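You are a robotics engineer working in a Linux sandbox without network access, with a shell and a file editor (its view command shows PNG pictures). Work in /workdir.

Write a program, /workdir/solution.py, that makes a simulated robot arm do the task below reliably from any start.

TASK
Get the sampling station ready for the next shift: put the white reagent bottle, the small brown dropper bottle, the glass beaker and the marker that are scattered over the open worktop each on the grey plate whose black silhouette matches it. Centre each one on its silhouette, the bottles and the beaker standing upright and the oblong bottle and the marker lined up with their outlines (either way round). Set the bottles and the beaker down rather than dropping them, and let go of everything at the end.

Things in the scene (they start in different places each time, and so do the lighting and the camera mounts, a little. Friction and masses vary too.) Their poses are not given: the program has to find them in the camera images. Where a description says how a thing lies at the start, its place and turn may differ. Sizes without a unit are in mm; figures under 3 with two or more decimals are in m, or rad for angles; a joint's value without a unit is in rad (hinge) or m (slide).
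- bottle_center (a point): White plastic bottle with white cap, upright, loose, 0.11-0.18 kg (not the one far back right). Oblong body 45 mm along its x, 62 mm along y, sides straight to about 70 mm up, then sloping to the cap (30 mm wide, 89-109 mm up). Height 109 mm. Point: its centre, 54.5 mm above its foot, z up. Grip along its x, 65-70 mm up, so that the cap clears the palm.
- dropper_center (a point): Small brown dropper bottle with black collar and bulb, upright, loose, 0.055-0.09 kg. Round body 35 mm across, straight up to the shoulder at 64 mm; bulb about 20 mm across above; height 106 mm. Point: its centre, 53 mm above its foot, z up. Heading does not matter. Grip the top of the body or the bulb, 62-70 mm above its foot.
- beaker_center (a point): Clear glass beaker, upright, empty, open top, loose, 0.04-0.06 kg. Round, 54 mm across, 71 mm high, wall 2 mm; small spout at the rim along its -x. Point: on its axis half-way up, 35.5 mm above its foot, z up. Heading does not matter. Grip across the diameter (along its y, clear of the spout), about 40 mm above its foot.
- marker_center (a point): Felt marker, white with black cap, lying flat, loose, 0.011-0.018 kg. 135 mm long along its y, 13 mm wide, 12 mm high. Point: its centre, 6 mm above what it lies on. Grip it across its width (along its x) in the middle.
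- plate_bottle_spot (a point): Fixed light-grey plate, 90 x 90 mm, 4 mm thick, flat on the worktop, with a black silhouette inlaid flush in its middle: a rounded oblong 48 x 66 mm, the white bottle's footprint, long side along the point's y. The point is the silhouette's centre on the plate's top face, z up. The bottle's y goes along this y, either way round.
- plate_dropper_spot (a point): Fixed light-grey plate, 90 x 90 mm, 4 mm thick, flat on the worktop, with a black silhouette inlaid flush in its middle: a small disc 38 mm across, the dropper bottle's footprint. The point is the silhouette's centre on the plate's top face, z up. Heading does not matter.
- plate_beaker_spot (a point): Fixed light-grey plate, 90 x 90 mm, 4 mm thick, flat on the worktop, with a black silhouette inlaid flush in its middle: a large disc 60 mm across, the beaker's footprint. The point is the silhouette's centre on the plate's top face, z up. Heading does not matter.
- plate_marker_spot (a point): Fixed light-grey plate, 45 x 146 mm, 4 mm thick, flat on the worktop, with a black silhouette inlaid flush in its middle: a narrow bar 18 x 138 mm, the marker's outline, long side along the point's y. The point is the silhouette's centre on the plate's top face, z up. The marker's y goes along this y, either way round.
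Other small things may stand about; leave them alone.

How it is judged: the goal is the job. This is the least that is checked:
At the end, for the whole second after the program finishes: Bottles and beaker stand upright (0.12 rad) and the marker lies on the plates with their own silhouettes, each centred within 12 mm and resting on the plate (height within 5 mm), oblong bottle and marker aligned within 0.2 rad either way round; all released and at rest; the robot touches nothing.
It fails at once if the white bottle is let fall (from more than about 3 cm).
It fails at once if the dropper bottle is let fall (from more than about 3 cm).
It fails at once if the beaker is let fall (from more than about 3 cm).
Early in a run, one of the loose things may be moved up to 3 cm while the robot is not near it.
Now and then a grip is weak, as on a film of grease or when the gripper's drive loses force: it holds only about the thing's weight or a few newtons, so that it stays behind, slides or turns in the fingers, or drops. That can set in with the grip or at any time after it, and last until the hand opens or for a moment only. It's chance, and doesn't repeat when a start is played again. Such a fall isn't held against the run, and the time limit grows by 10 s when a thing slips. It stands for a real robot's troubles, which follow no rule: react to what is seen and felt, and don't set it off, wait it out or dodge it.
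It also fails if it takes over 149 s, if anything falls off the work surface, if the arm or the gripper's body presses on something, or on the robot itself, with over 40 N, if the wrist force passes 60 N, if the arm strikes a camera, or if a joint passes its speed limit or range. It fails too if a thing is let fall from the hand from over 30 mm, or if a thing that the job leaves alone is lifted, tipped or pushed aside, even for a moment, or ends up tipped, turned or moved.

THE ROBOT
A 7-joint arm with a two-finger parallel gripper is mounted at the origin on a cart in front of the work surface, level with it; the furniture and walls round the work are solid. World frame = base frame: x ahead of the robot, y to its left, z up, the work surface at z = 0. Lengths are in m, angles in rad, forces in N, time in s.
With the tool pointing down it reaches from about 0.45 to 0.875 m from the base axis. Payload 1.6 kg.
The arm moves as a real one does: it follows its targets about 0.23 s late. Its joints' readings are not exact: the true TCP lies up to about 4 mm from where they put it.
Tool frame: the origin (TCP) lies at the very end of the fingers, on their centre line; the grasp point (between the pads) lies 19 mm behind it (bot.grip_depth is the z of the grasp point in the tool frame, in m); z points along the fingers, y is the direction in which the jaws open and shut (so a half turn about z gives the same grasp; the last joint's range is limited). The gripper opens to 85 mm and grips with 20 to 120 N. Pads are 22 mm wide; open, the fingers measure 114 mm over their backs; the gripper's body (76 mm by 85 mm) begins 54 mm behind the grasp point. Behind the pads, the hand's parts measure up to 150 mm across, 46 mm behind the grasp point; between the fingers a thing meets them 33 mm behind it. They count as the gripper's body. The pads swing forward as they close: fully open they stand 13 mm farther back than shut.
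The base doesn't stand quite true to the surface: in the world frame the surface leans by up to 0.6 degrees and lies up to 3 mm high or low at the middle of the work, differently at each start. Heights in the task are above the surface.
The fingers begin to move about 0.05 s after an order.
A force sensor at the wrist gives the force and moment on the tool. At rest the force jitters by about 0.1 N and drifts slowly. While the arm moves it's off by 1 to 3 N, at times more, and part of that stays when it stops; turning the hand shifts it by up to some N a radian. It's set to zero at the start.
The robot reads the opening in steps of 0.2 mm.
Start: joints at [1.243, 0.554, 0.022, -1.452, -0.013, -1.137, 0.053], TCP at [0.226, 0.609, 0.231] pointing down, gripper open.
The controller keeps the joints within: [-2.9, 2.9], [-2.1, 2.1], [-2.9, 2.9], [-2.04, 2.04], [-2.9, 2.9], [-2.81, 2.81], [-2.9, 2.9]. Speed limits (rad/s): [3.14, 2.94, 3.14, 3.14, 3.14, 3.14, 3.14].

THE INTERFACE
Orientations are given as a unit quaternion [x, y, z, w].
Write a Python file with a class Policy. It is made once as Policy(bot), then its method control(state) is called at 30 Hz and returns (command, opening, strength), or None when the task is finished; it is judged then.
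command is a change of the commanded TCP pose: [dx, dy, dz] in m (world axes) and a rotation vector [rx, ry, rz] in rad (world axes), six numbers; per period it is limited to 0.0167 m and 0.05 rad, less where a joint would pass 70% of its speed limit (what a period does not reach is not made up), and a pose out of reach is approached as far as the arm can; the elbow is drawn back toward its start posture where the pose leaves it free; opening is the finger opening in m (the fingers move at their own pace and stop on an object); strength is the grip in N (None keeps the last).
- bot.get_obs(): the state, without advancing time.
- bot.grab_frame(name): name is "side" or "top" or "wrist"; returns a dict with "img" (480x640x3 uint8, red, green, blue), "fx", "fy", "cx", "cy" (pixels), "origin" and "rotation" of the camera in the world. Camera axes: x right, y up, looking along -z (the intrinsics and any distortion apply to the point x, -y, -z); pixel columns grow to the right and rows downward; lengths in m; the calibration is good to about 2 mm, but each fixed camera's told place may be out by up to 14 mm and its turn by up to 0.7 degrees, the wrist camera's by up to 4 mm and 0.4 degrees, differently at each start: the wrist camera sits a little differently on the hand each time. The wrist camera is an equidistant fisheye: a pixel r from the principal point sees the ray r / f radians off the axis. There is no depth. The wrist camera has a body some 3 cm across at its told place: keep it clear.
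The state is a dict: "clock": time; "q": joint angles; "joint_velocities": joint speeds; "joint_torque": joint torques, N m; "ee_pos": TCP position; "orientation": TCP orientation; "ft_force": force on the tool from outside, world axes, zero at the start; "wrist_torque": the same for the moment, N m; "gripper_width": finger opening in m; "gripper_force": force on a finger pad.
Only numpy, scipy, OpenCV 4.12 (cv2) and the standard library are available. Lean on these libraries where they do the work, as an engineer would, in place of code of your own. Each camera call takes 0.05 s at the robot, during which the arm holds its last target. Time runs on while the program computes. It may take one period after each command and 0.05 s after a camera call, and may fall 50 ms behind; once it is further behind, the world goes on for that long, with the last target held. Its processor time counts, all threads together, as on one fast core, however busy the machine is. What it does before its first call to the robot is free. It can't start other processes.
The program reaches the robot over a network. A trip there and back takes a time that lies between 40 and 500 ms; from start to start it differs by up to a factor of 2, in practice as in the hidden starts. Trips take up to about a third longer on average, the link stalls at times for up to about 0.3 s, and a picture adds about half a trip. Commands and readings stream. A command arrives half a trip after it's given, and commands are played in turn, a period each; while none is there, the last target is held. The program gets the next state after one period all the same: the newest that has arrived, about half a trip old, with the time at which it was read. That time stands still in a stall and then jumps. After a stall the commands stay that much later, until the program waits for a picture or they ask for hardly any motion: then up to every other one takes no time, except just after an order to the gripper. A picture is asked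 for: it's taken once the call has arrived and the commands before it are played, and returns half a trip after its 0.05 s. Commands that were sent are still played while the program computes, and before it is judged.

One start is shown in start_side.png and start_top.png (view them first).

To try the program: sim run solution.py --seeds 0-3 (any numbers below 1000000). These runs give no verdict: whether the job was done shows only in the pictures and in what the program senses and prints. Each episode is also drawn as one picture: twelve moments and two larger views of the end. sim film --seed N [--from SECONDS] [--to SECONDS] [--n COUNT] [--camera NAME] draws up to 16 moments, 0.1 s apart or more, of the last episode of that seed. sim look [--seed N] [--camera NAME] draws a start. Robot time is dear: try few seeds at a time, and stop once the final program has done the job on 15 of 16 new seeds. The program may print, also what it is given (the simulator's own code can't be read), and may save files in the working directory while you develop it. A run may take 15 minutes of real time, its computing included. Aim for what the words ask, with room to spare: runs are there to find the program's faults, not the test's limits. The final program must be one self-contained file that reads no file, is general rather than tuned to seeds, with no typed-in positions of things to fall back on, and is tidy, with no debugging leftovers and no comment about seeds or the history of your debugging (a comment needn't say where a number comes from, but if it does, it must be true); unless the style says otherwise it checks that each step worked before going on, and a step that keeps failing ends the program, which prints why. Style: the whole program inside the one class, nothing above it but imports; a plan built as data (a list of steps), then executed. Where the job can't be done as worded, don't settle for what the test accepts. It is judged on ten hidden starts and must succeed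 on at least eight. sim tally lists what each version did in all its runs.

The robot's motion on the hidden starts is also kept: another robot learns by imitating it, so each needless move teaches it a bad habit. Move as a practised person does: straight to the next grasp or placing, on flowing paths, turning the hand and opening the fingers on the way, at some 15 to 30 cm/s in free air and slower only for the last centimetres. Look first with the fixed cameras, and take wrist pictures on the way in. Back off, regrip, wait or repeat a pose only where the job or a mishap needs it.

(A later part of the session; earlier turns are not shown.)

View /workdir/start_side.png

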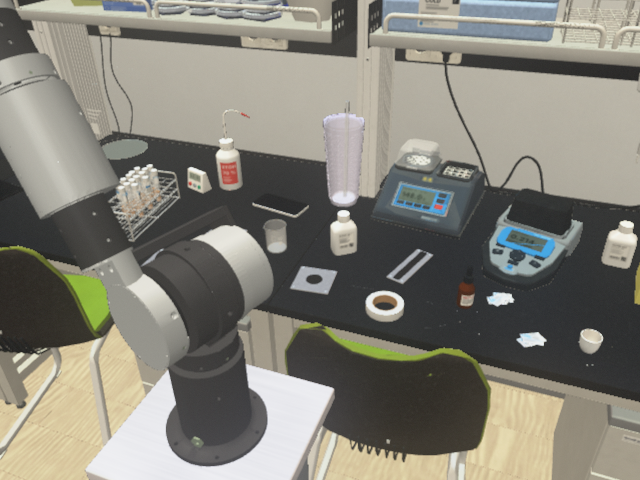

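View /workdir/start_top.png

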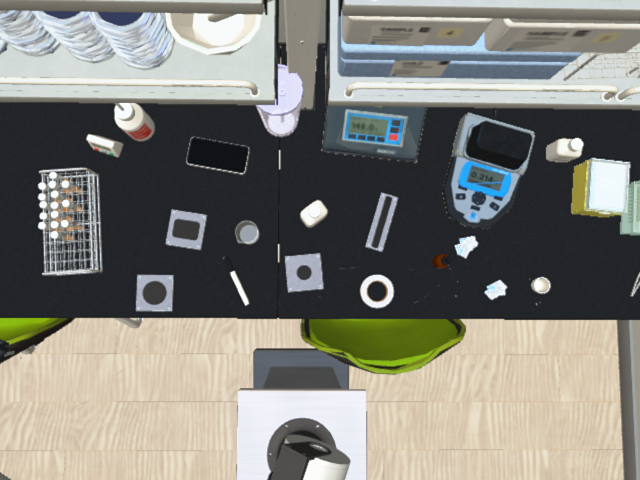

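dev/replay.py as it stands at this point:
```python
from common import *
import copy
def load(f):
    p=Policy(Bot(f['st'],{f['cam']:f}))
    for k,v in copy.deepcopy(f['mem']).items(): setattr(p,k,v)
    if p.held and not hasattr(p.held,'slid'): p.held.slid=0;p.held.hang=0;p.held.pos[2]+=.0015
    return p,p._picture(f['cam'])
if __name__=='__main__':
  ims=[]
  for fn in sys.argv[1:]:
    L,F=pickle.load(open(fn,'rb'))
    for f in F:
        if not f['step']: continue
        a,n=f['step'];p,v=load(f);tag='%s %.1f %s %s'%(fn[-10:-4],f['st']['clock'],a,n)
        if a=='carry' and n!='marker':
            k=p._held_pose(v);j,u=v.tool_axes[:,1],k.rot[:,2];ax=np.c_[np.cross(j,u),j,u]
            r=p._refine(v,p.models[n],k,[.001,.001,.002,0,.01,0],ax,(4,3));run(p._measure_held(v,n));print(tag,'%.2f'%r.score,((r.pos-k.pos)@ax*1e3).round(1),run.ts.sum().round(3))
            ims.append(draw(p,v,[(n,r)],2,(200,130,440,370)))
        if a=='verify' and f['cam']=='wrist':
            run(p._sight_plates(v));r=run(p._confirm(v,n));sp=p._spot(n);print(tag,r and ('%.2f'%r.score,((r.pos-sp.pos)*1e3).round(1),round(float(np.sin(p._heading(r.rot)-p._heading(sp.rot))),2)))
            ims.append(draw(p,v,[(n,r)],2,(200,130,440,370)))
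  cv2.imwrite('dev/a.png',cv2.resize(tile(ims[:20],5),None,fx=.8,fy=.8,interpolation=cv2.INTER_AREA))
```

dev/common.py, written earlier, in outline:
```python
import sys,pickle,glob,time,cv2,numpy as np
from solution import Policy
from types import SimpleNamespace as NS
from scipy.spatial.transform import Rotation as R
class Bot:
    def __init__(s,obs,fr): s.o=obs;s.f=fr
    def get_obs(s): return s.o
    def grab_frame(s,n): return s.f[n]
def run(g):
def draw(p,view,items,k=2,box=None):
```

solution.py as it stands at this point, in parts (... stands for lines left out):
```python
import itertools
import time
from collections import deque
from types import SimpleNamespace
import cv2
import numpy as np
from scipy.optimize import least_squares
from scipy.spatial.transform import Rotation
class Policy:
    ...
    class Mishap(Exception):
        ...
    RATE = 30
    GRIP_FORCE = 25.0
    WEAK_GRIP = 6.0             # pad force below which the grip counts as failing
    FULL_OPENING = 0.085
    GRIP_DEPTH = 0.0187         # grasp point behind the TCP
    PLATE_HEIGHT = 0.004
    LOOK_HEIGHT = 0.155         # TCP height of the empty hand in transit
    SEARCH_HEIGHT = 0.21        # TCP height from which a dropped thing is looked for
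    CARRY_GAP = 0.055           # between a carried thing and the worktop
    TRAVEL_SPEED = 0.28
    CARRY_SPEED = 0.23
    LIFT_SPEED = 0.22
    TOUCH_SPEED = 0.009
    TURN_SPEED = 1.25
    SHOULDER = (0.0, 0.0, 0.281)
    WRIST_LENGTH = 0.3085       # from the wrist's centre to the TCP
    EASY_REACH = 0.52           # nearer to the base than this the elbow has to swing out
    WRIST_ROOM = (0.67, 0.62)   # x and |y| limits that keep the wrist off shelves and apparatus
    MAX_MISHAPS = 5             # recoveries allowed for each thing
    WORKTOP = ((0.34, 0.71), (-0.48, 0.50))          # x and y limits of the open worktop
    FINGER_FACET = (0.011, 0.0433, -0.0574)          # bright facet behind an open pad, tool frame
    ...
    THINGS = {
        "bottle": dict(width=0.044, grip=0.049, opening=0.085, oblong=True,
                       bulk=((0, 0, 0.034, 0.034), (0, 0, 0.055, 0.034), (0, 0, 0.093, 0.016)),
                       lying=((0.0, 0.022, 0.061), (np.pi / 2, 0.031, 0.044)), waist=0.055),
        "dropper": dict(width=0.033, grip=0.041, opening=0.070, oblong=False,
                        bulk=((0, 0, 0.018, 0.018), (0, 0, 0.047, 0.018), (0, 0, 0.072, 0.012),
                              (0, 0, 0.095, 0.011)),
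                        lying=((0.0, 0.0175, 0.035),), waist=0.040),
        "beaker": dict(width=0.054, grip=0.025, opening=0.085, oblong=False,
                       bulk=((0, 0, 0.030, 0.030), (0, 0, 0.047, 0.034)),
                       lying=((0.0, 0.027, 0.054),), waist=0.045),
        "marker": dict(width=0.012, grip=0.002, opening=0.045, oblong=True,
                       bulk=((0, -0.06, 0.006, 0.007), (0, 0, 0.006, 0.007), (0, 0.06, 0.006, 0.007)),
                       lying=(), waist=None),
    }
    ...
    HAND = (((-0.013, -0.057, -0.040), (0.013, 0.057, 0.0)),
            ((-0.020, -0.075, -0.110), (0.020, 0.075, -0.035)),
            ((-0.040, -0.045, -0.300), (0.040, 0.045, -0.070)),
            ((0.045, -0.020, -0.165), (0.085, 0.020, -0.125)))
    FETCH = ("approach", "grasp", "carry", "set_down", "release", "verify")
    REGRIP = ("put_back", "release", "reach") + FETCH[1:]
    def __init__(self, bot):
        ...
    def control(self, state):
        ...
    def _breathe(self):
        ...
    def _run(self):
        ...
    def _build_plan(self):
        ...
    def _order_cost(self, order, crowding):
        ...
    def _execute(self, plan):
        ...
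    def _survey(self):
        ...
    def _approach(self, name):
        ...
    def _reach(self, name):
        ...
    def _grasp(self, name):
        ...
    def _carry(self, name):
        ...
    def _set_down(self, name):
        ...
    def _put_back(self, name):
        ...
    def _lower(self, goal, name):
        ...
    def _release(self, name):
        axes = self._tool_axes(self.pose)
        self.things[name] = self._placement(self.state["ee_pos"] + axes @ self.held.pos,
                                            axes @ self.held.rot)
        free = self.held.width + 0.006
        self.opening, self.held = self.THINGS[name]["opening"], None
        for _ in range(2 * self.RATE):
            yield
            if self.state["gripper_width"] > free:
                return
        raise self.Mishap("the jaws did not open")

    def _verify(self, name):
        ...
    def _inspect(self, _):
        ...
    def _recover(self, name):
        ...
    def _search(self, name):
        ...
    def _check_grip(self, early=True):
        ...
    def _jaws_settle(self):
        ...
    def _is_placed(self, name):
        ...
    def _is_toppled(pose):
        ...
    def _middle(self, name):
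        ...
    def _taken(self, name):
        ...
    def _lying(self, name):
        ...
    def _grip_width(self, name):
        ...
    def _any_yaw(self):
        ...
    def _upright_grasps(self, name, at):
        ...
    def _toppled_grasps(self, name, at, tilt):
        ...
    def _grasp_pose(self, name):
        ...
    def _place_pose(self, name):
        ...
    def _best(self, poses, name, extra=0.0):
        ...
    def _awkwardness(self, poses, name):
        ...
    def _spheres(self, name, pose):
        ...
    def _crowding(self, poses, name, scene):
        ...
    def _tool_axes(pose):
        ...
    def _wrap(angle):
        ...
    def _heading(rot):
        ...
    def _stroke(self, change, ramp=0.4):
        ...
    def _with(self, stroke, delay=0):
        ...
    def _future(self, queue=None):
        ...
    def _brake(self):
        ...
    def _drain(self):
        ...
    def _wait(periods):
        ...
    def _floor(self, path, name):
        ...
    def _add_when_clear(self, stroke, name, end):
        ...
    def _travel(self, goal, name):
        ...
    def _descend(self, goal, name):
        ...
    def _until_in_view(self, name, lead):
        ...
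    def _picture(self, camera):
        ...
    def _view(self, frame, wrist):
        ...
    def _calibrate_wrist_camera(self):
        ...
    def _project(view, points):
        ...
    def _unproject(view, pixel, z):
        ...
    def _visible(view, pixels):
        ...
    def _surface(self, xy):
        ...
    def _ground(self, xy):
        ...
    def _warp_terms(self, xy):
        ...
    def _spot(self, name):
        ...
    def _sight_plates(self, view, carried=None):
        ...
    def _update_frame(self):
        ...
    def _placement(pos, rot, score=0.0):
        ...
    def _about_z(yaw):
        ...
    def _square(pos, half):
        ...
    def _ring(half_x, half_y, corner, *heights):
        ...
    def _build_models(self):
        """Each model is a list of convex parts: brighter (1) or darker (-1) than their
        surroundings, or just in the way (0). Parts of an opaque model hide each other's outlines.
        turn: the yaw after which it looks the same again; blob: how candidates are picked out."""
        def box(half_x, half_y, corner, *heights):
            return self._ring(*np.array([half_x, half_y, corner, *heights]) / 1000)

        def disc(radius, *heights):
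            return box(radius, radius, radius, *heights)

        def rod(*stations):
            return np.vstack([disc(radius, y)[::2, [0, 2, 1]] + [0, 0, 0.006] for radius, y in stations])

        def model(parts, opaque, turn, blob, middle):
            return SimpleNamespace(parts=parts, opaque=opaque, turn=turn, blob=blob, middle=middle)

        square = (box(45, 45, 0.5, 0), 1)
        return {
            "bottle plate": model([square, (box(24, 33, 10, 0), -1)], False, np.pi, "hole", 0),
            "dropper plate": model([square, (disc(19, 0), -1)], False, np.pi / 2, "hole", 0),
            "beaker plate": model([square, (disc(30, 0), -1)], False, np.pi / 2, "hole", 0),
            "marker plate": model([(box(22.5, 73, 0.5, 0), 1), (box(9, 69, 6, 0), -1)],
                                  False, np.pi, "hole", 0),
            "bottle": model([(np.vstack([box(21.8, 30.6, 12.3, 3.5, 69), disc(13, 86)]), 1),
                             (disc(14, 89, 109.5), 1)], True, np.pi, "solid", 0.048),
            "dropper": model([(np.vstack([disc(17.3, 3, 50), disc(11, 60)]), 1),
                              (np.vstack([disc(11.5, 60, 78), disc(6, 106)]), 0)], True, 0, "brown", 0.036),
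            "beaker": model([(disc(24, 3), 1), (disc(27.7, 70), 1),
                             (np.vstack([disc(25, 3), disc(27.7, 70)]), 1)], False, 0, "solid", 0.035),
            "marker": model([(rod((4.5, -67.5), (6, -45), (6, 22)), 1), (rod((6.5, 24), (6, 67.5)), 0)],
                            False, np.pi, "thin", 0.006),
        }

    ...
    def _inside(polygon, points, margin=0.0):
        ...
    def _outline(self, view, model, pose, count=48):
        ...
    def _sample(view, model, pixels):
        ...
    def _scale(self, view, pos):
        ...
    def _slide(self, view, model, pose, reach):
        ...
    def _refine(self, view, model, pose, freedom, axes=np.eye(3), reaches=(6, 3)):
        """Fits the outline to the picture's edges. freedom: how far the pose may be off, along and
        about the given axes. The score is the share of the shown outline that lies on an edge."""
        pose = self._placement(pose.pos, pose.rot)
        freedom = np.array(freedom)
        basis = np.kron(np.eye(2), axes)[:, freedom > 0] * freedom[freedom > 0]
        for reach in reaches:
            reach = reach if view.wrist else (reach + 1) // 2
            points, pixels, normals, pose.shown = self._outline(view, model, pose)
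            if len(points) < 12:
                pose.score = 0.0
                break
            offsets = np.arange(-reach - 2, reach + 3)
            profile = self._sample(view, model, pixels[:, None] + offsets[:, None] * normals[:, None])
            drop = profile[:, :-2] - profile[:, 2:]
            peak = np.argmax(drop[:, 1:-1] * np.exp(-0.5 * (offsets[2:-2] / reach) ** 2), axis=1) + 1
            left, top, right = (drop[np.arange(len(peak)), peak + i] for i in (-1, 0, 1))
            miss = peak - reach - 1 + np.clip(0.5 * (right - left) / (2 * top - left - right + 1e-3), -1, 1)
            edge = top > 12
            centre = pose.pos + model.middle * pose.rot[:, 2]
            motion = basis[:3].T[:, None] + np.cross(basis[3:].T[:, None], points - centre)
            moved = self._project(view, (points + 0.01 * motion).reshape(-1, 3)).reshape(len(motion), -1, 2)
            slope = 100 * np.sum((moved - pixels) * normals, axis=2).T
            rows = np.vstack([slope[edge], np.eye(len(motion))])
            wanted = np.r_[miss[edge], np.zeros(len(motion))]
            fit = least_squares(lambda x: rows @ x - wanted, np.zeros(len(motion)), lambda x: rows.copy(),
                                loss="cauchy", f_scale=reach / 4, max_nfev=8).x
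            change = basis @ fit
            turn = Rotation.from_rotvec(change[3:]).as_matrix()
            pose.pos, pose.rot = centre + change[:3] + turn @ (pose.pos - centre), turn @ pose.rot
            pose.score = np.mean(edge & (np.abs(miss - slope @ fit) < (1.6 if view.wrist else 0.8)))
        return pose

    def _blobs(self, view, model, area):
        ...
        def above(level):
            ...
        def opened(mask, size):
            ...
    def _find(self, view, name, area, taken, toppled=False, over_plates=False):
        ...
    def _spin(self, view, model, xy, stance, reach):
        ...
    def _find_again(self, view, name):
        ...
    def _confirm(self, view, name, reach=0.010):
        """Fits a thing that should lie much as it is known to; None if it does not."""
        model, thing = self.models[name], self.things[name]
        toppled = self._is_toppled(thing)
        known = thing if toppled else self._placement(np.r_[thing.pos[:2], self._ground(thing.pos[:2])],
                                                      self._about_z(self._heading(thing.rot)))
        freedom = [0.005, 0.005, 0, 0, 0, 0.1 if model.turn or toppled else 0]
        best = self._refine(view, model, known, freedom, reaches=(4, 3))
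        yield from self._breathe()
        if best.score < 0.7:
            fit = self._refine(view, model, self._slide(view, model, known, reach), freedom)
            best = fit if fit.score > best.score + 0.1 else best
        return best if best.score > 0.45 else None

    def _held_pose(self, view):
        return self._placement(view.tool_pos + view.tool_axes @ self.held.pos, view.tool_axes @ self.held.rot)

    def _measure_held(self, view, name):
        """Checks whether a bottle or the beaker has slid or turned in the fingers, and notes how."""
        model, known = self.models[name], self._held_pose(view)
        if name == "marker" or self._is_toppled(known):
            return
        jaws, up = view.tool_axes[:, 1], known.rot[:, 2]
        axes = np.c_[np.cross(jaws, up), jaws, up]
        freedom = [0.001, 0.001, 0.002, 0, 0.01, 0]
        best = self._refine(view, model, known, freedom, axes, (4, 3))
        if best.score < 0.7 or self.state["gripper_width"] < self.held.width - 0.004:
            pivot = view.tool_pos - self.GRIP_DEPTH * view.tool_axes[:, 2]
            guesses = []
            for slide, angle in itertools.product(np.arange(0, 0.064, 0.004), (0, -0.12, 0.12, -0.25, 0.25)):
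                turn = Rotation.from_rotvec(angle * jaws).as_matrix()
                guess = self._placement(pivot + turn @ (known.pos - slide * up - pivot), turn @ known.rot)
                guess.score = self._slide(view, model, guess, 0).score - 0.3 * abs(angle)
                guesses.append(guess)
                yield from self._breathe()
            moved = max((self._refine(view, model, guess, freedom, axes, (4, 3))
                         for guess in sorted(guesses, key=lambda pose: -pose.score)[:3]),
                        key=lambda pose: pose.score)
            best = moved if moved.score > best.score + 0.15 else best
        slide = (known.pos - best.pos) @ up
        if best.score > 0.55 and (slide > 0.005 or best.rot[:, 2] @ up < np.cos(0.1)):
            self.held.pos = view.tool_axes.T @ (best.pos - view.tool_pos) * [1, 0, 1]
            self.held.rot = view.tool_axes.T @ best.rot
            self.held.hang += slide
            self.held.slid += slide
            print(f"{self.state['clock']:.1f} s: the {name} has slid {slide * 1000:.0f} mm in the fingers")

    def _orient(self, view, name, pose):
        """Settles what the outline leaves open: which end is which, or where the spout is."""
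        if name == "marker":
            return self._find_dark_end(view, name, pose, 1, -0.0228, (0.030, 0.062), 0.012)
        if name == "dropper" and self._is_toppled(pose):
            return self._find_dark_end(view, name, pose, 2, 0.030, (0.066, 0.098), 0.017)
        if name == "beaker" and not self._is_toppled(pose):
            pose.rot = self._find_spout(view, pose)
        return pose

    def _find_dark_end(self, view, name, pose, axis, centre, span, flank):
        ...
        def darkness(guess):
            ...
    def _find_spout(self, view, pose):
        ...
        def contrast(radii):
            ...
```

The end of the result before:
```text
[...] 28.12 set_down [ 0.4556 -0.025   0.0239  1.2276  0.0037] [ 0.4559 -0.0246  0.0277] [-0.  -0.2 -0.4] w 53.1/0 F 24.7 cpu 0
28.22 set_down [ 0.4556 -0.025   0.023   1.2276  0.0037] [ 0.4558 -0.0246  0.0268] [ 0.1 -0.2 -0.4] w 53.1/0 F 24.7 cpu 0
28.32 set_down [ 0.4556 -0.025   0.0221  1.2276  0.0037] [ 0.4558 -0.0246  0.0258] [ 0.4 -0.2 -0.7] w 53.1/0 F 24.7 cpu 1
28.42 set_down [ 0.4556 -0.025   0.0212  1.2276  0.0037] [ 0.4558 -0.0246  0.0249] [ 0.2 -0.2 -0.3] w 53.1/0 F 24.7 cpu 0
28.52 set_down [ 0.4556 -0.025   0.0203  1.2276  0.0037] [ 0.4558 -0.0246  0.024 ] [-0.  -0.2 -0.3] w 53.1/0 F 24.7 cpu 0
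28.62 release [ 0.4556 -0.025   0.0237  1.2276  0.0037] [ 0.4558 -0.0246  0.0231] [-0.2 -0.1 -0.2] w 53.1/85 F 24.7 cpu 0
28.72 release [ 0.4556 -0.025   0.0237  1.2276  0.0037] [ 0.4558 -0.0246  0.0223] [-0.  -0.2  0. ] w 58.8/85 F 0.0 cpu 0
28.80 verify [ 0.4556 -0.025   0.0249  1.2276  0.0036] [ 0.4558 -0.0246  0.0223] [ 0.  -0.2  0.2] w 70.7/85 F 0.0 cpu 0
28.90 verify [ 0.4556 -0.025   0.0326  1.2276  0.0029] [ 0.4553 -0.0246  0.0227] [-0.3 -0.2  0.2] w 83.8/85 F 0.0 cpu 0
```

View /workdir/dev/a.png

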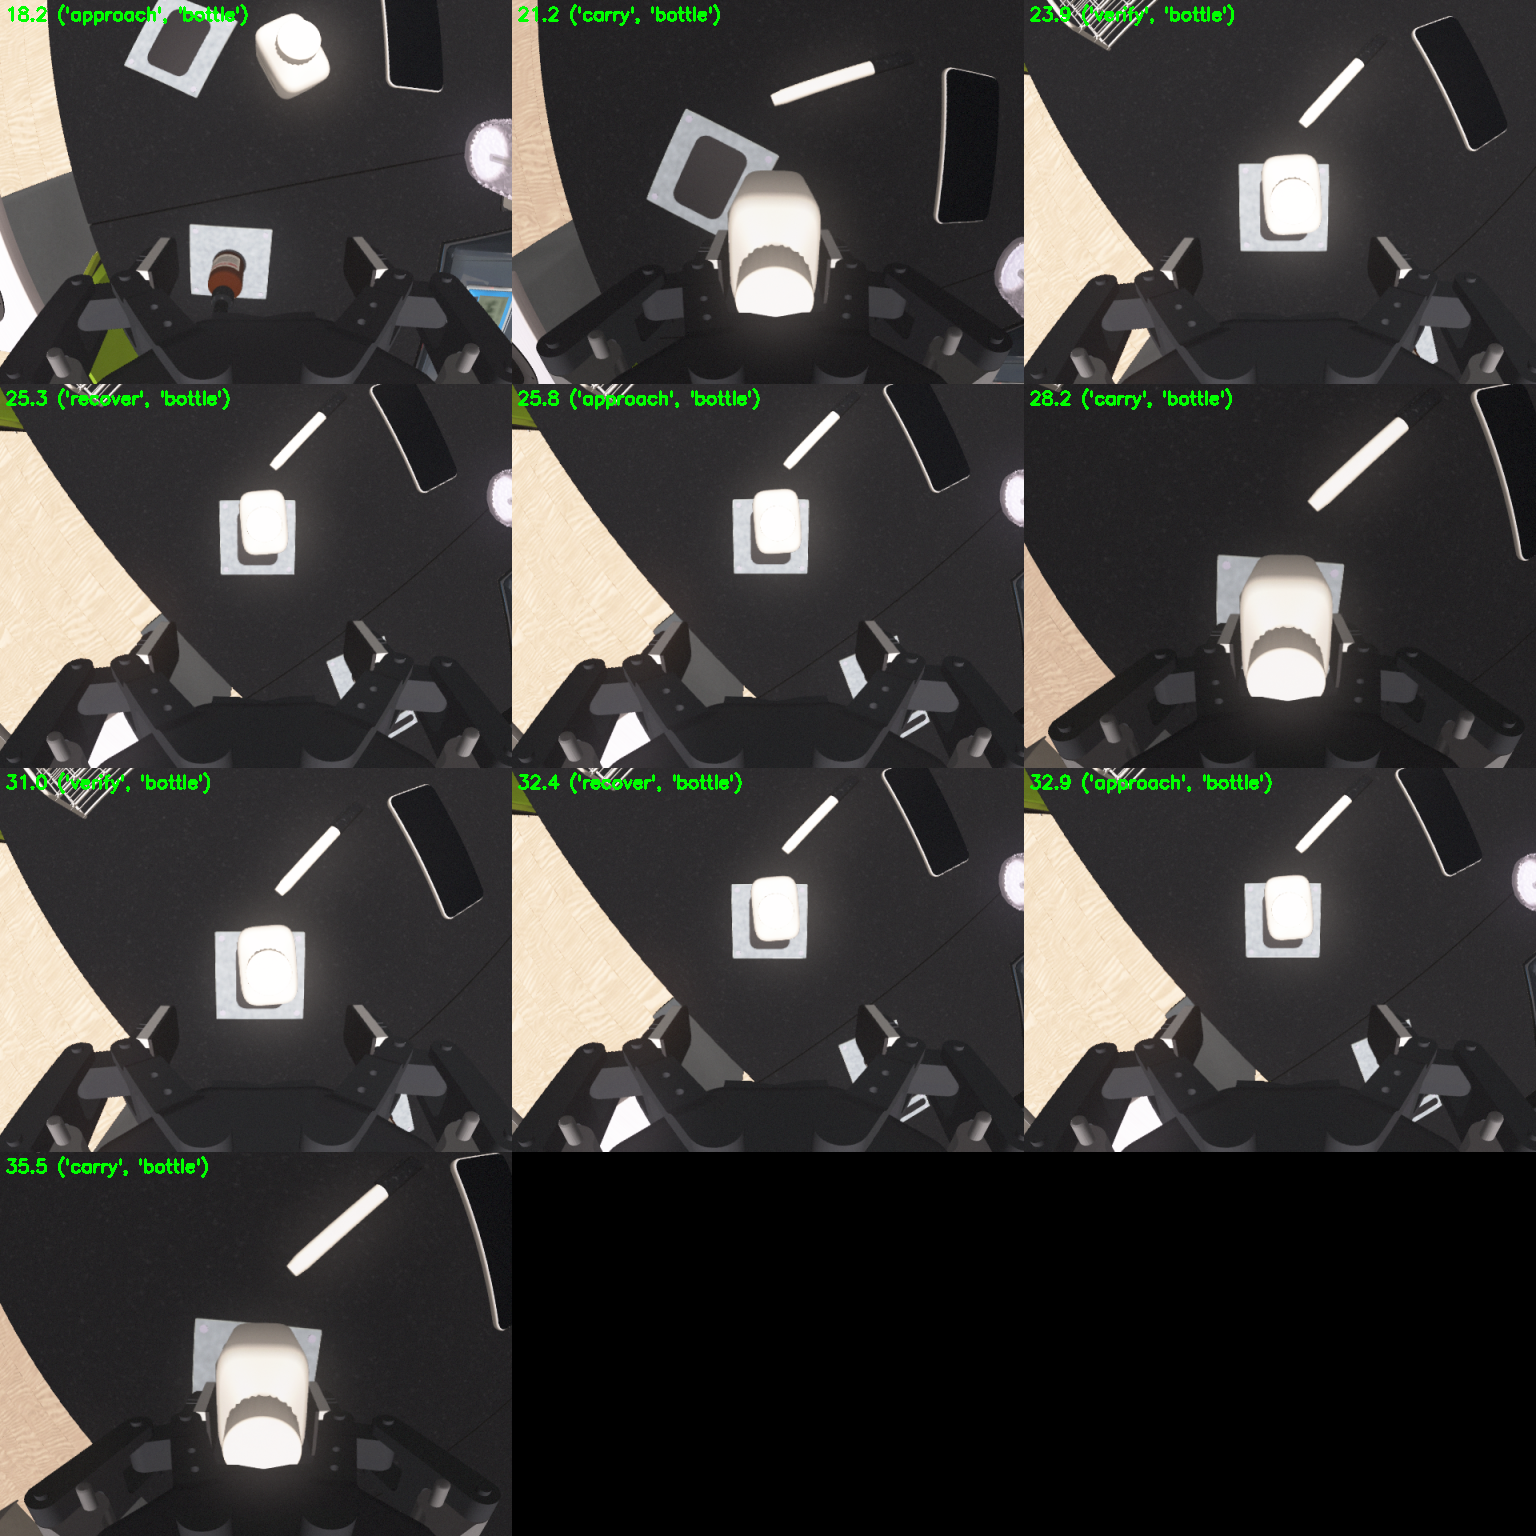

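```bash
cd /workdir; python3 - <<'E'
s=open('solution.py').read()
def rep(a,b):
    global s
    assert a in s,a
    s=s.replace(a,b)
a=s.index("    def _measure_held(");b=s.index("    def _orient(")
s=s[:a]+'''    def _measure_held(self, view, name):
        """Checks whether a bottle or the beaker has slid down in the fingers, and notes how far."""
        known = self._held_pose(view)
        if name == "marker" or self._is_toppled(known):
            return
        model = self.models.get(f"held {name}", self.models[name])
        jaws, up = view.tool_axes[:, 1], known.rot[:, 2]
        guesses = [self._placement(known.pos - slide * up, known.rot) for slide in np.arange(0, 0.066, 0.003)]
        guesses.sort(key=lambda guess: -self._slide(view, model, guess, 0).score)
        yield from self._breathe()
        unchanged, *moved = (self._refine(view, model, guess, [0.0007, 0.001, 0.003, 0, 0, 0],
                                          np.c_[np.cross(jaws, up), jaws, up], (4, 3))
                             for guess in [known] + guesses[:2])
        best = max(moved, key=lambda pose: pose.score)
        best = best if best.score > unchanged.score + 0.1 else unchanged
        slide = (known.pos - best.pos) @ up
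        if best.score > 0.45 and slide > 0.005:
            self.held.pos -= slide * self.held.rot[:, 2]
            self.held.hang += slide
            self.held.slid += slide
            print(f"{self.state['clock']:.1f} s: the {name} has slid {slide * 1000:.0f} mm in the fingers")
        yield from self._breathe()

'''+s[b:]
rep('''        square = (box(45, 45, 0.5, 0), 1)
''','''        square = (box(45, 45, 0.5, 0), 1)
        bottle = (np.vstack([box(21.8, 30.6, 12.3, 3.5, 69), disc(13, 86)]), 1)
        dropper = (np.vstack([disc(17.3, 3, 50), disc(11, 60)]), 1)
''')
rep('''model([(np.vstack([box(21.8, 30.6, 12.3, 3.5, 69), disc(13, 86)]), 1),
                             (disc(14, 89, 109.5), 1)], True, np.pi, "solid", 0.048),''','''model([bottle, (disc(14, 89, 109.5), 1)], True, np.pi, "solid", 0.048),
            "held bottle": model([bottle, (disc(14, 109.5), 1), (disc(15, 90), -1)],
                                 False, np.pi, "solid", 0.048),''')
rep('''model([(np.vstack([disc(17.3, 3, 50), disc(11, 60)]), 1),
                              (np.vstack([disc(11.5, 60, 78), disc(6, 106)]), 0)], True, 0, "brown", 0.036),''','''model([dropper, (np.vstack([disc(11.5, 60, 78), disc(6, 106)]), 0)],
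                             True, 0, "brown", 0.036),
            "held dropper": model([dropper, (disc(11.5, 62), -1)], False, 0, "brown", 0.036),''')
rep('''            pose.score = np.mean(edge & (np.abs(miss - slope @ fit) < (1.6 if view.wrist else 0.8)))
''','''            matched = edge & (np.abs(miss - slope @ fit) < (1.6 if view.wrist else 0.8))
            washed_out = ~matched & (profile[:, [0, -1]].min(axis=1) > 140) & (model.blob == "solid")
            pose.score = matched.sum() / (len(matched) - 0.5 * washed_out.sum())
''')
rep('''lies on an edge."""''','''lies on an edge; a miss
        counts half where a pale thing is seen against a pale ground."""''')
rep('''        self.things[name] = self._placement(self.state["ee_pos"] + axes @ self.held.pos,
                                            axes @ self.held.rot)
''','''        thing = self._placement(self.state["ee_pos"] + axes @ self.held.pos, axes @ self.held.rot)
        if not self._is_toppled(thing):
            thing.pos[2], thing.rot = self._ground(thing.pos[:2]), self._about_z(self._heading(thing.rot))
        self.things[name] = thing
''')
rep('''        known = thing if toppled else self._placement(np.r_[thing.pos[:2], self._ground(thing.pos[:2])],
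                                                      self._about_z(self._heading(thing.rot)))
''','''        known = thing if toppled else self._placement(np.r_[thing.pos[:2], self._ground(thing.pos[:2])],
                                                      thing.rot)
''')
open('solution.py','w').write(s)
E
cat > dev/t_held.py <<'E'
from replay import *
import io,contextlib
ims=[]
for fn in sorted(glob.glob('old/run*')+glob.glob('data/run*')):
    L,F=pickle.load(open(fn,'rb'))
    for f in F:
        if f['step'] and f['cam']=='wrist' and f['mem']['held'] and f['step'][1]!='marker':
            n=f['step'][1];out=[]
            for d in(0,.008,.015,.03):
                p,v=load(f);k=p._held_pose(v);p.held.pos+=d*p.held.rot[:,2];p.held.slid=0
                with contextlib.redirect_stdout(io.StringIO()): run(p._measure_held(v,n))
                out.append(p.held.slid*1e3)
            m=p.models.get('held '+n,p.models[n]);j,u=v.tool_axes[:,1],k.rot[:,2];ax=np.c_[np.cross(j,u),j,u]
            r=p._refine(v,m,k,[.0007,.001,.003,0,0,0],ax,(4,3))
            print(fn[-10:-4],'%.1f'%f['st']['clock'],n,np.round(out),'%.2f'%r.score,((r.pos-k.pos)@ax*1e3).round(1),run.ts.sum().round(3))
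            if n!='beaker': ims.append(draw(p,v,[('held '+n,r)],2,(220,190,420,410)))
cv2.imwrite('dev/a.png',tile(ims[:12],4))
E
python3 dev/t_held.py; cat > dev/peaks.py <<'E'
from common import *
import itertools
for fn in sys.argv[1:]:
    L,F=pickle.load(open(fn,'rb'));o=[]
    for k,g in itertools.groupby(L,key=lambda l:l['step']):
        m=max(np.linalg.norm(l['ft_force']) for l in g)
        if m>12:o.append('%s/%s %.0f'%(k[0],k[1][:3],m))
    print(fn[-10:-4],o,[sum(bool(p.sightings) for p in f['mem']['plates'].values()) for f in F[2:8]])
E
python3 dev/peaks.py data/run*
```

View /workdir/dev/a.png

```text
669837 13.5 beaker [ 0.  6. 14. 29.] 0.64 [-1.4 -0.3  1.2] 0.025
669837 21.0 bottle [ 6. 16. 23. 38.] 0.76 [ 1.2 -0.3 -6.3] 0.024
669837 28.3 dropper [0. 0. 8. 0.] 0.51 [-1.5 -0.1  7.2] 0.023
678249 6.8 beaker [ 0.  0. 12. 27.] 0.69 [-1.9 -0.8  3.2] 0.031
678249 14.2 dropper [0. 0. 0. 0.] 0.39 [-0.1  0.5  4.2] 0.019
678249 29.4 bottle [ 6. 13. 21. 36.] 0.69 [ 2.4 -0.1 -5.8] 0.028
678422 7.6 beaker [ 0.  0. 10. 25.] 0.74 [-2.7 -0.7  4.7] 0.028
678422 14.8 dropper [ 0.  0. 16. 31.] 0.49 [-0.1 -0.3 -0. ] 0.024
678422 21.2 bottle [ 0.  0. 17. 32.] 0.54 [-0.5  0.  -1.3] 0.023
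678422 28.2 bottle [ 0. 17. 20. 35.] 0.49 [-0.5 -0.2 -3.8] 0.029
678422 35.5 bottle [ 0. 12. 20. 38.] 0.48 [-0.3 -0.2 -3.8] 0.024
678422 42.7 bottle [ 0. 13. 24. 39.] 0.48 [-0.4 -0.3 -3.9] 0.038
678422 49.7 bottle [ 0.  0. 22. 37.] 0.52 [-0.5 -0.2 -3.8] 0.021
678422 56.6 bottle [ 0. 13. 19. 34.] 0.58 [-1.3 -0.1 -1.9] 0.021
685053 15.8 bottle [ 7. 10. 23. 38.] 0.68 [ 1.   0.1 -6.7] 0.036
685053 21.7 beaker [ 8. 16. 23. 38.] 0.90 [-1.4 -0.1 -8. ] 0.041
685053 26.6 beaker [ 0.  0.  0. 17.] 0.45 [ 0.8 -0.3  8. ] 0.039
685053 36.1 dropper [0. 0. 0. 0.] 0.41 [0.9 0.8 1.2] 0.03
721515 7.3 dropper [ 0.  9.  9. 24.] 0.55 [-4.  -0.4  6.9] 0.032
721515 15.0 beaker [ 0.  6. 13. 28.] 0.83 [-0.3 -0.2  1.9] 0.036
721515 30.5 bottle [ 0. 10. 17. 32.] 0.70 [-2.4 -0.1  1.5] 0.036
734447 14.2 beaker [ 0.  7. 14. 29.] 0.67 [-0.7  0.1  0.9] 0.035
734447 21.9 dropper [0. 0. 0. 0.] 0.37 [-1.2  0.3  5.5] 0.031
734447 29.3 bottle [ 0.  0. 13. 28.] 0.66 [ 0.7  0.  -0. ] 0.031
201138 16.3 bottle [ 0.  7. 11. 32.] 0.79 [ 1.5  0.1 -1.8] 0.022
201138 23.4 dropper [0. 0. 0. 0.] 0.38 [-0.5 -0.3  6.6] 0.019
201138 32.0 beaker [ 0.  5. 13. 28.] 0.75 [-0.5 -0.9  2. ] 0.022
212767 6.4 bottle [ 0.  6. 14. 29.] 0.76 [ 0.4  0.4 -1.7] 0.021
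212767 24.9 dropper [0. 0. 0. 0.] 0.37 [-2.   0.6  8. ] 0.02
212767 33.1 beaker [ 0.  7. 14. 29.] 0.72 [-2.  -0.2  1.2] 0.022
215103 6.8 dropper [ 0.  0.  0. 17.] 0.43 [0.2 0.4 3.7] 0.02
215103 22.6 beaker [ 0.  0.  9. 24.] 0.71 [-2.  -0.4  5.9] 0.022
669837 ['grasp/mar 13', 'carry/mar 15', 'release/mar 25', 'grasp/bea 13', 'carry/bea 16', 'release/bea 27', 'grasp/bot 14', 'carry/bot 12', 'release/bot 21', 'release/dro 15'] [0, 2, 2, 2, 4, 4]
678249 ['grasp/bea 19', 'carry/bea 19', 'grasp/dro 13', 'carry/dro 15', 'release/dro 15', 'grasp/mar 19', 'carry/mar 19', 'release/mar 32', 'release/bot 17'] [0, 2, 3, 4, 4, 4]
678422 ['grasp/bea 19', 'carry/bea 19', 'release/bea 20', 'grasp/dro 15', 'carry/dro 17', 'release/dro 25', 'release/bot 15', 'grasp/bot 17', 'carry/bot 18', 'release/bot 16', 'grasp/bot 13', 'carry/bot 15', 'release/bot 15', 'grasp/bot 16', 'carry/bot 19', 'release/bot 16', 'grasp/bot 14', 'carry/bot 19', 'release/bot 15', 'grasp/bot 16', 'carry/bot 19', 'release/bot 13'] [0, 0, 1, 2, 3, 3]
685053 ['release/mar 16', 'grasp/bot 14', 'carry/bot 15', 'release/bot 15', 'grasp/bea 21', 'carry/bea 21', 'grasp/bea 19', 'carry/bea 14', 'release/dro 18'] [0, 2, 2, 2, 3, 4]
721515 ['grasp/dro 18', 'carry/dro 14', 'release/dro 15', 'grasp/bea 15', 'release/bea 28', 'release/mar 30', 'grasp/bot 16', 'release/bot 18'] [0, 0, 1, 1, 1, 1]
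734447 ['grasp/mar 16', 'carry/mar 17', 'release/mar 19', 'verify/mar 16', 'release/bea 33', 'grasp/dro 14', 'carry/dro 17', 'release/dro 15', 'grasp/bot 19', 'carry/bot 15'] [0, 2, 3, 3, 4, 4]
```

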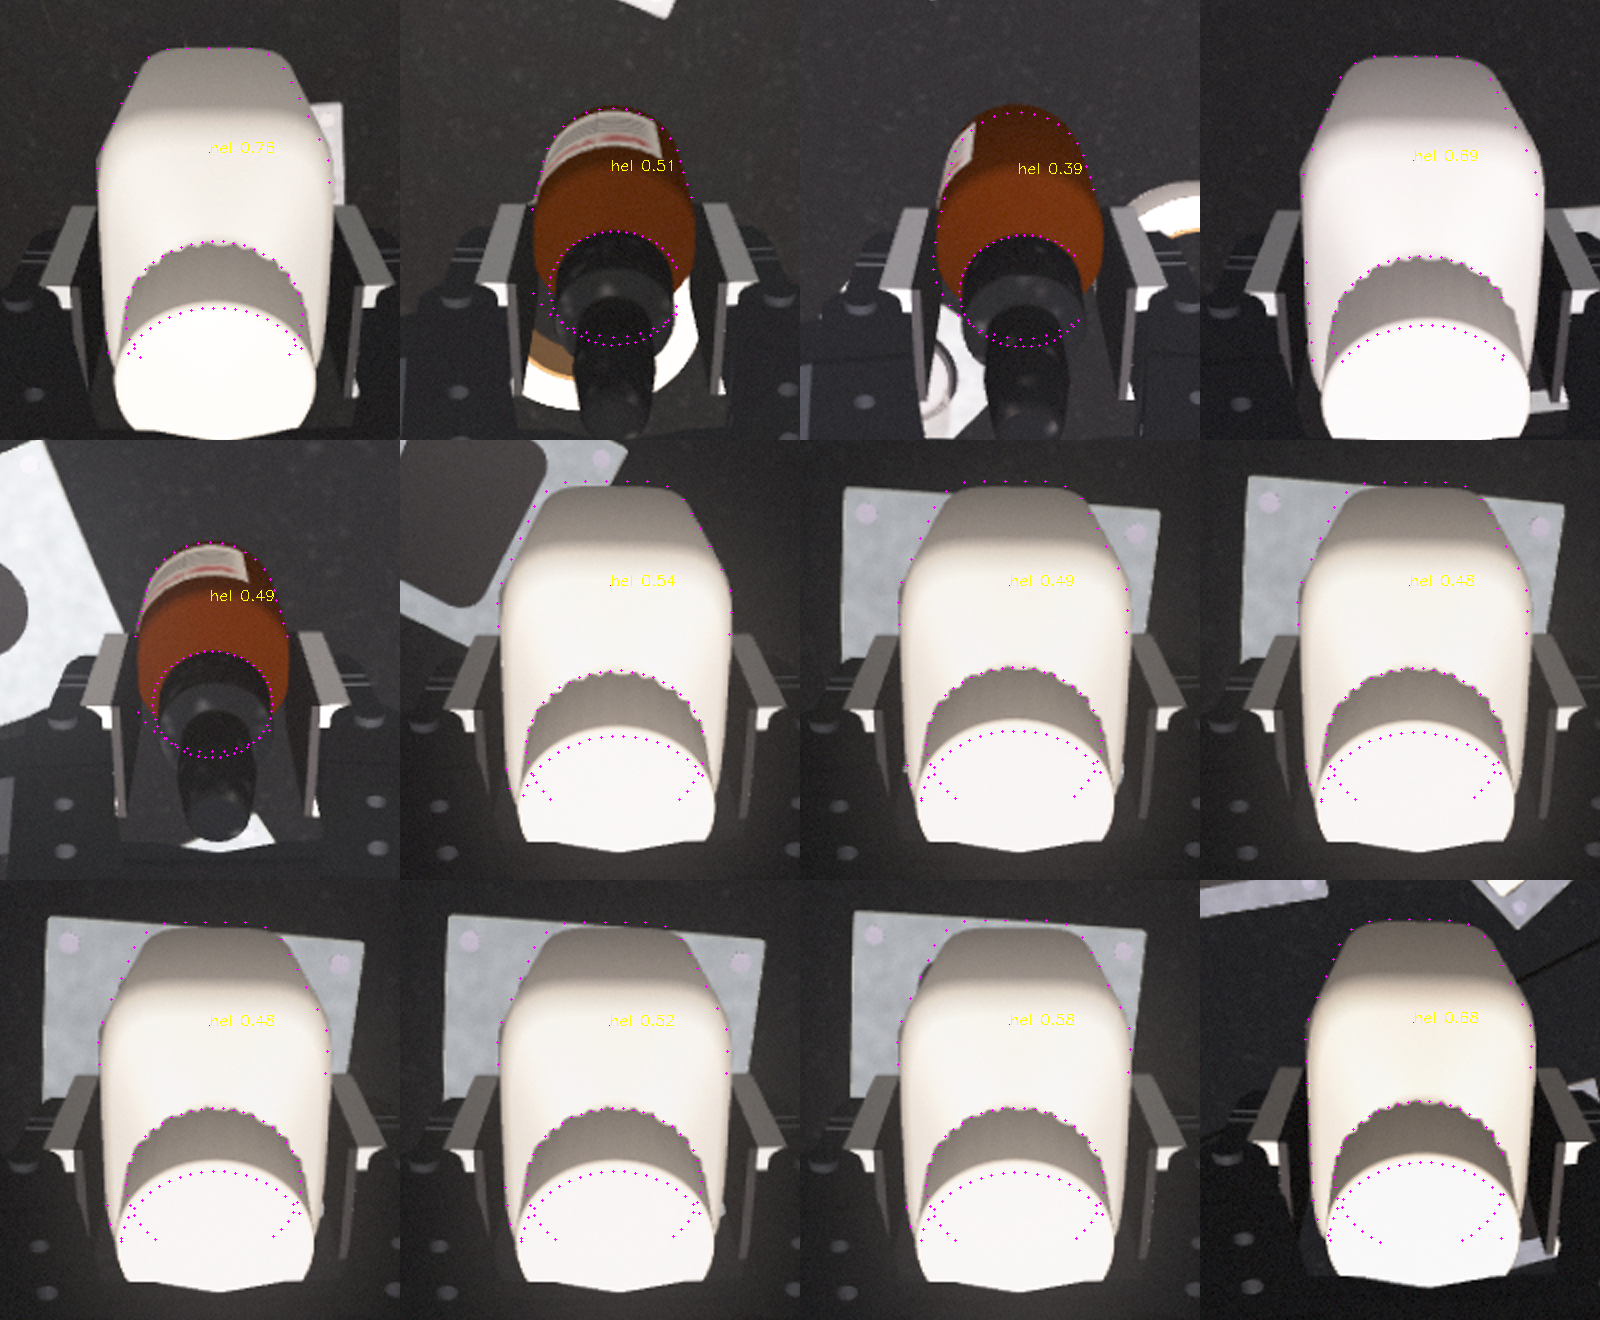

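```bash
cd /workdir; cat > dev/shape2.py <<'E'
from replay import *
from scipy.optimize import minimize
V={'bottle':[],'dropper':[],'beaker':[]}
for fn in sorted(glob.glob('old/run*')+glob.glob('data/run*')):
    L,F=pickle.load(open(fn,'rb'));seen=set()
    for f in F:
        if f['step'] and f['step'][0]=='carry' and f['step'][1] in V and f['step'][1] not in seen:
            p,v=load(f);n=f['step'][1];seen.add(n);k=p._held_pose(v);j,u=v.tool_axes[:,1],k.rot[:,2];ax=np.c_[np.cross(j,u),j,u]
            r=p._refine(v,p.models[n],k,[.002,.002,0,0,0,0],ax,(6,4,3));print(n,'%.2f'%r.score,((r.pos-k.pos)@ax*1e3).round(1))
            if r.score>.7: V[n].append((v,r))
box=lambda *a:p._ring(*np.array(a)/1000);disc=lambda r,*h:box(r,r,r,*h)
for n,sg,r0,zs in[('bottle',1,14.5,(100,114)),('bottle',-1,15,(80,96)),('dropper',-1,11.5,(55,72))]:
  m=copy.copy(p.models[n]);m.opaque=False
  for r in(r0-1,r0,r0+1):
    o=[]
    for v,ps in V[n]:
        sc=[]
        Z=np.arange(*zs,.5)
        for z in Z:
            m.parts=[(disc(r,z),sg)];_,px,nr,s=p._outline(v,m,ps);q=p._sample(v,m,px[:,None]+np.array([-1.5,1.5])[:,None]*nr[:,None]);sc.append(np.clip(q[:,0]-q[:,1],0,60).sum())
        o.append((Z[np.argmax(sc)],max(sc)))
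    print(n,sg,r,np.array(o)[:,0],np.array(o)[:,1].mean())
E
python3 dev/shape2.py; cat > dev/t_sight.py <<'E'
from replay import *
for fn in sys.argv[1:]:
  L,F=pickle.load(open(fn,'rb'));print(fn)
  for f in F[2:9]:
    p,v=load(f);o=[]
    sl,rf=p._slide,p._refine
    def a(view,m,ps,re): r=sl(view,m,ps,re);o.append('| %s d%.2f slide %.2f %s'%([k for k in p.models if p.models[k] is m][0][:3],np.linalg.norm(ps.pos[:2]-v.origin[:2])/v.origin[2],r.score,((r.pos-ps.pos)[:2]*1e3).round()));return r
    def b(*x): r=rf(*x);o.append('fit %.2f sh %.2f z %.1f'%(r.score,r.shown,r.pos[2]*1e3));return r
    p._slide,p._refine=a,b;run(p._sight_plates(v,f['step'][1] if p.held else None));print(f['step'],*o)
E
python3 dev/t_sight.py data/run_1799221721515.pkl data/run_1799221678422.pkl data/run_1799221685053.pkl
```

```text
beaker 0.68 [-1.1 -0.2  0. ]
bottle 0.86 [-0.2  0.8 -0. ]
dropper 0.69 [ 0.   0.3 -0. ]
beaker 0.58 [-1.2 -0.5  0. ]
dropper 0.76 [-1.3  0.1  0. ]
bottle 0.84 [1.5 0.3 0. ]
beaker 0.59 [-1.8 -0.6 -0. ]
dropper 0.88 [-0.3 -0.3  0. ]
bottle 0.59 [-2.3 -0.7 -0. ]
bottle 0.87 [0.4 1.  0. ]
beaker 0.40 [ 3.9 -0.4 -0. ]
dropper 0.73 [-0.5 -0.  -0. ]
dropper 0.96 [-2.3 -0.6 -0. ]
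beaker 0.85 [ 0.4 -0.   0. ]
bottle 0.76 [-2.3 -0.2  0. ]
beaker 0.68 [-0.3  0.1  0. ]
dropper 0.88 [-0.7  0.5 -0. ]
bottle 0.95 [ 0.4 -0.1  0. ]
bottle 1.00 [1.3 0.3 0. ]
dropper 0.81 [-0.2 -0.4  0. ]
beaker 0.79 [ 0.3 -0.6 -0. ]
bottle 1.00 [0.1 0.3 0. ]
dropper 0.89 [-1.4  0.5 -0. ]
beaker 0.73 [-1.7 -0.2  0. ]
dropper 0.92 [-1.2 -0.8 -0. ]
beaker 0.51 [-0.3  0.3  0. ]
data/run_1799221721515.pkl
('approach', 'dropper') | bot d0.78 slide 1.00 [-4. -2.] fit 1.00 sh 0.47 z 8.5
('carry', 'dropper') | dro d0.54 slide 0.00 [0. 0.] | bea d0.31 slide 1.00 [-7.  3.] fit 1.00 sh 1.00 z 3.2 | mar d0.54 slide 1.00 [1. 3.] fit 1.00 sh 0.41 z 8.9
('verify', 'dropper') | dro d0.28 slide 1.00 [1. 2.] fit 1.00 sh 0.45 z 1.3 | bea d0.36 slide 1.00 [1. 2.] fit 1.00 sh 0.97 z 3.3
('approach', 'beaker') | dro d0.41 slide 1.00 [0. 0.] fit 1.00 sh 0.44 z 1.5 | bea d0.39 slide 1.00 [ 0. -0.] fit 1.00 sh 1.00 z 3.5 | mar d0.74 slide 0.00 [0. 0.]
('carry', 'beaker') | dro d0.83 slide 0.00 [0. 0.] | bea d0.52 slide 1.00 [ 0. -0.] fit 1.00 sh 0.68 z 4.5 | mar d0.66 slide 1.00 [-2.  1.] fit 1.00 sh 0.36 z 10.4
('verify', 'beaker') | dro d0.82 slide 0.00 [0. 0.] | bea d0.28 slide 1.00 [0. 0.] fit 1.00 sh 0.58 z 2.4 | mar d0.51 slide 0.00 [0. 0.]
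('approach', 'marker') | bot d0.36 slide 1.00 [ 0. -0.] fit 1.00 sh 1.00 z 6.8 | mar d0.79 slide 0.00 [0. 0.]
data/run_1799221678422.pkl
('approach', 'beaker') | bot d0.68 slide 1.00 [  1. -11.] fit 1.00 sh 0.33 z 7.2
('carry', 'beaker') | dro d0.70 slide 0.00 [0. 0.] | bea d0.56 slide 0.00 [0. 0.] | mar d0.31 slide 1.00 [ 5. -7.] fit 1.00 sh 1.00 z 7.7
('verify', 'beaker') | bea d0.27 slide 0.93 [ 4. -1.] fit 1.00 sh 0.56 z 6.9 | mar d0.70 slide 0.00 [0. 0.]
('approach', 'dropper') | dro d0.40 slide 1.00 [-2.  2.] fit 1.00 sh 1.00 z 7.0 | mar d0.46 slide 1.00 [ 0. -0.] fit 1.00 sh 0.72 z 8.2
('carry', 'dropper') | dro d0.48 slide 1.00 [ 0. -0.] fit 1.00 sh 0.66 z 8.7
('verify', 'dropper') | bot d0.80 slide 1.00 [-2.  2.] fit 1.00 sh 0.35 z 8.4 | dro d0.27 slide 1.00 [0. 0.] fit 1.00 sh 0.45 z 6.2 | mar d0.87 slide 0.00 [0. 0.]
('approach', 'bottle') | bot d0.38 slide 1.00 [-2.  1.] fit 1.00 sh 0.93 z 5.9 | dro d0.53 slide 1.00 [0. 0.] fit 1.00 sh 0.44 z 7.3
data/run_1799221685053.pkl
('approach', 'marker') | bot d0.81 slide 1.00 [-7. -1.] fit 1.00 sh 0.45 z 6.8 | dro d0.55 slide 1.00 [-10.   1.] fit 1.00 sh 0.97 z 6.7 | mar d0.85 slide 1.00 [ 3. -0.] fit 1.00 sh 1.00 z 4.9
('carry', 'marker') | mar d0.58 slide 1.00 [2. 2.] fit 1.00 sh 0.56 z 2.8
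('verify', 'marker') | mar d0.27 slide 0.92 [2. 1.] fit 1.00 sh 0.72 z 3.1
('approach', 'bottle') | bea d0.80 slide 1.00 [2. 4.] fit 1.00 sh 0.91 z 4.6
('carry', 'bottle') | bot d0.27 slide 1.00 [ 0. -0.] fit 1.00 sh 1.00 z 4.2 | dro d0.78 slide 1.00 [1. 3.] fit 1.00 sh 0.42 z 7.9 | bea d0.60 slide 0.00 [0. 0.] | mar d0.28 slide 1.00 [-0. -0.] fit 1.00 sh 0.54 z 1.8
('verify', 'bottle') | bot d0.27 slide 1.00 [-0.  0.] fit 1.00 sh 0.48 z 3.4 | dro d0.52 slide 1.00 [ 0. -0.] fit 1.00 sh 0.49 z 5.8 | mar d0.76 slide 1.00 [-0.  0.] fit 1.00 sh 0.58 z 2.1
('approach', 'beaker') | bot d0.53 slide 1.00 [1. 3.] fit 1.00 sh 0.39 z 5.1 | bea d0.24 slide 1.00 [-1. -2.] fit 1.00 sh 1.00 z 1.6 | mar d0.41 slide 1.00 [ 2. -1.] fit 1.00 sh 0.36 z 2.8
Traceback (most recent call last):
  File "/workdir/dev/shape2.py", line 20, in <module>
    m.parts=[(disc(r,z),sg)];_,px,nr,s=p._outline(v,m,ps);q=p._sample(v,m,px[:,None]+np.array([-1.5,1.5])[:,None]*nr[:,None]);sc.append(np.clip(q[:,0]-q[:,1],0,60).sum())
                                                            ~~~~~~~~~^^^^^^^^^^^^^^^^^^^^^^^^^^^^^^^^^^^^^^^^^^^^^^^^^^^^^^^^
  File "/workdir/solution.py", line 860, in _sample
    values = cv2.remap(view.grey, pixels, None, cv2.INTER_LINEAR, borderMode=cv2.BORDER_REPLICATE)
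cv2.error: OpenCV(4.12.0) /io/opencv/modules/imgproc/src/imgwarp.cpp:1703: error: (-215:Assertion failed) !_map1.empty() in function 'remap'
```

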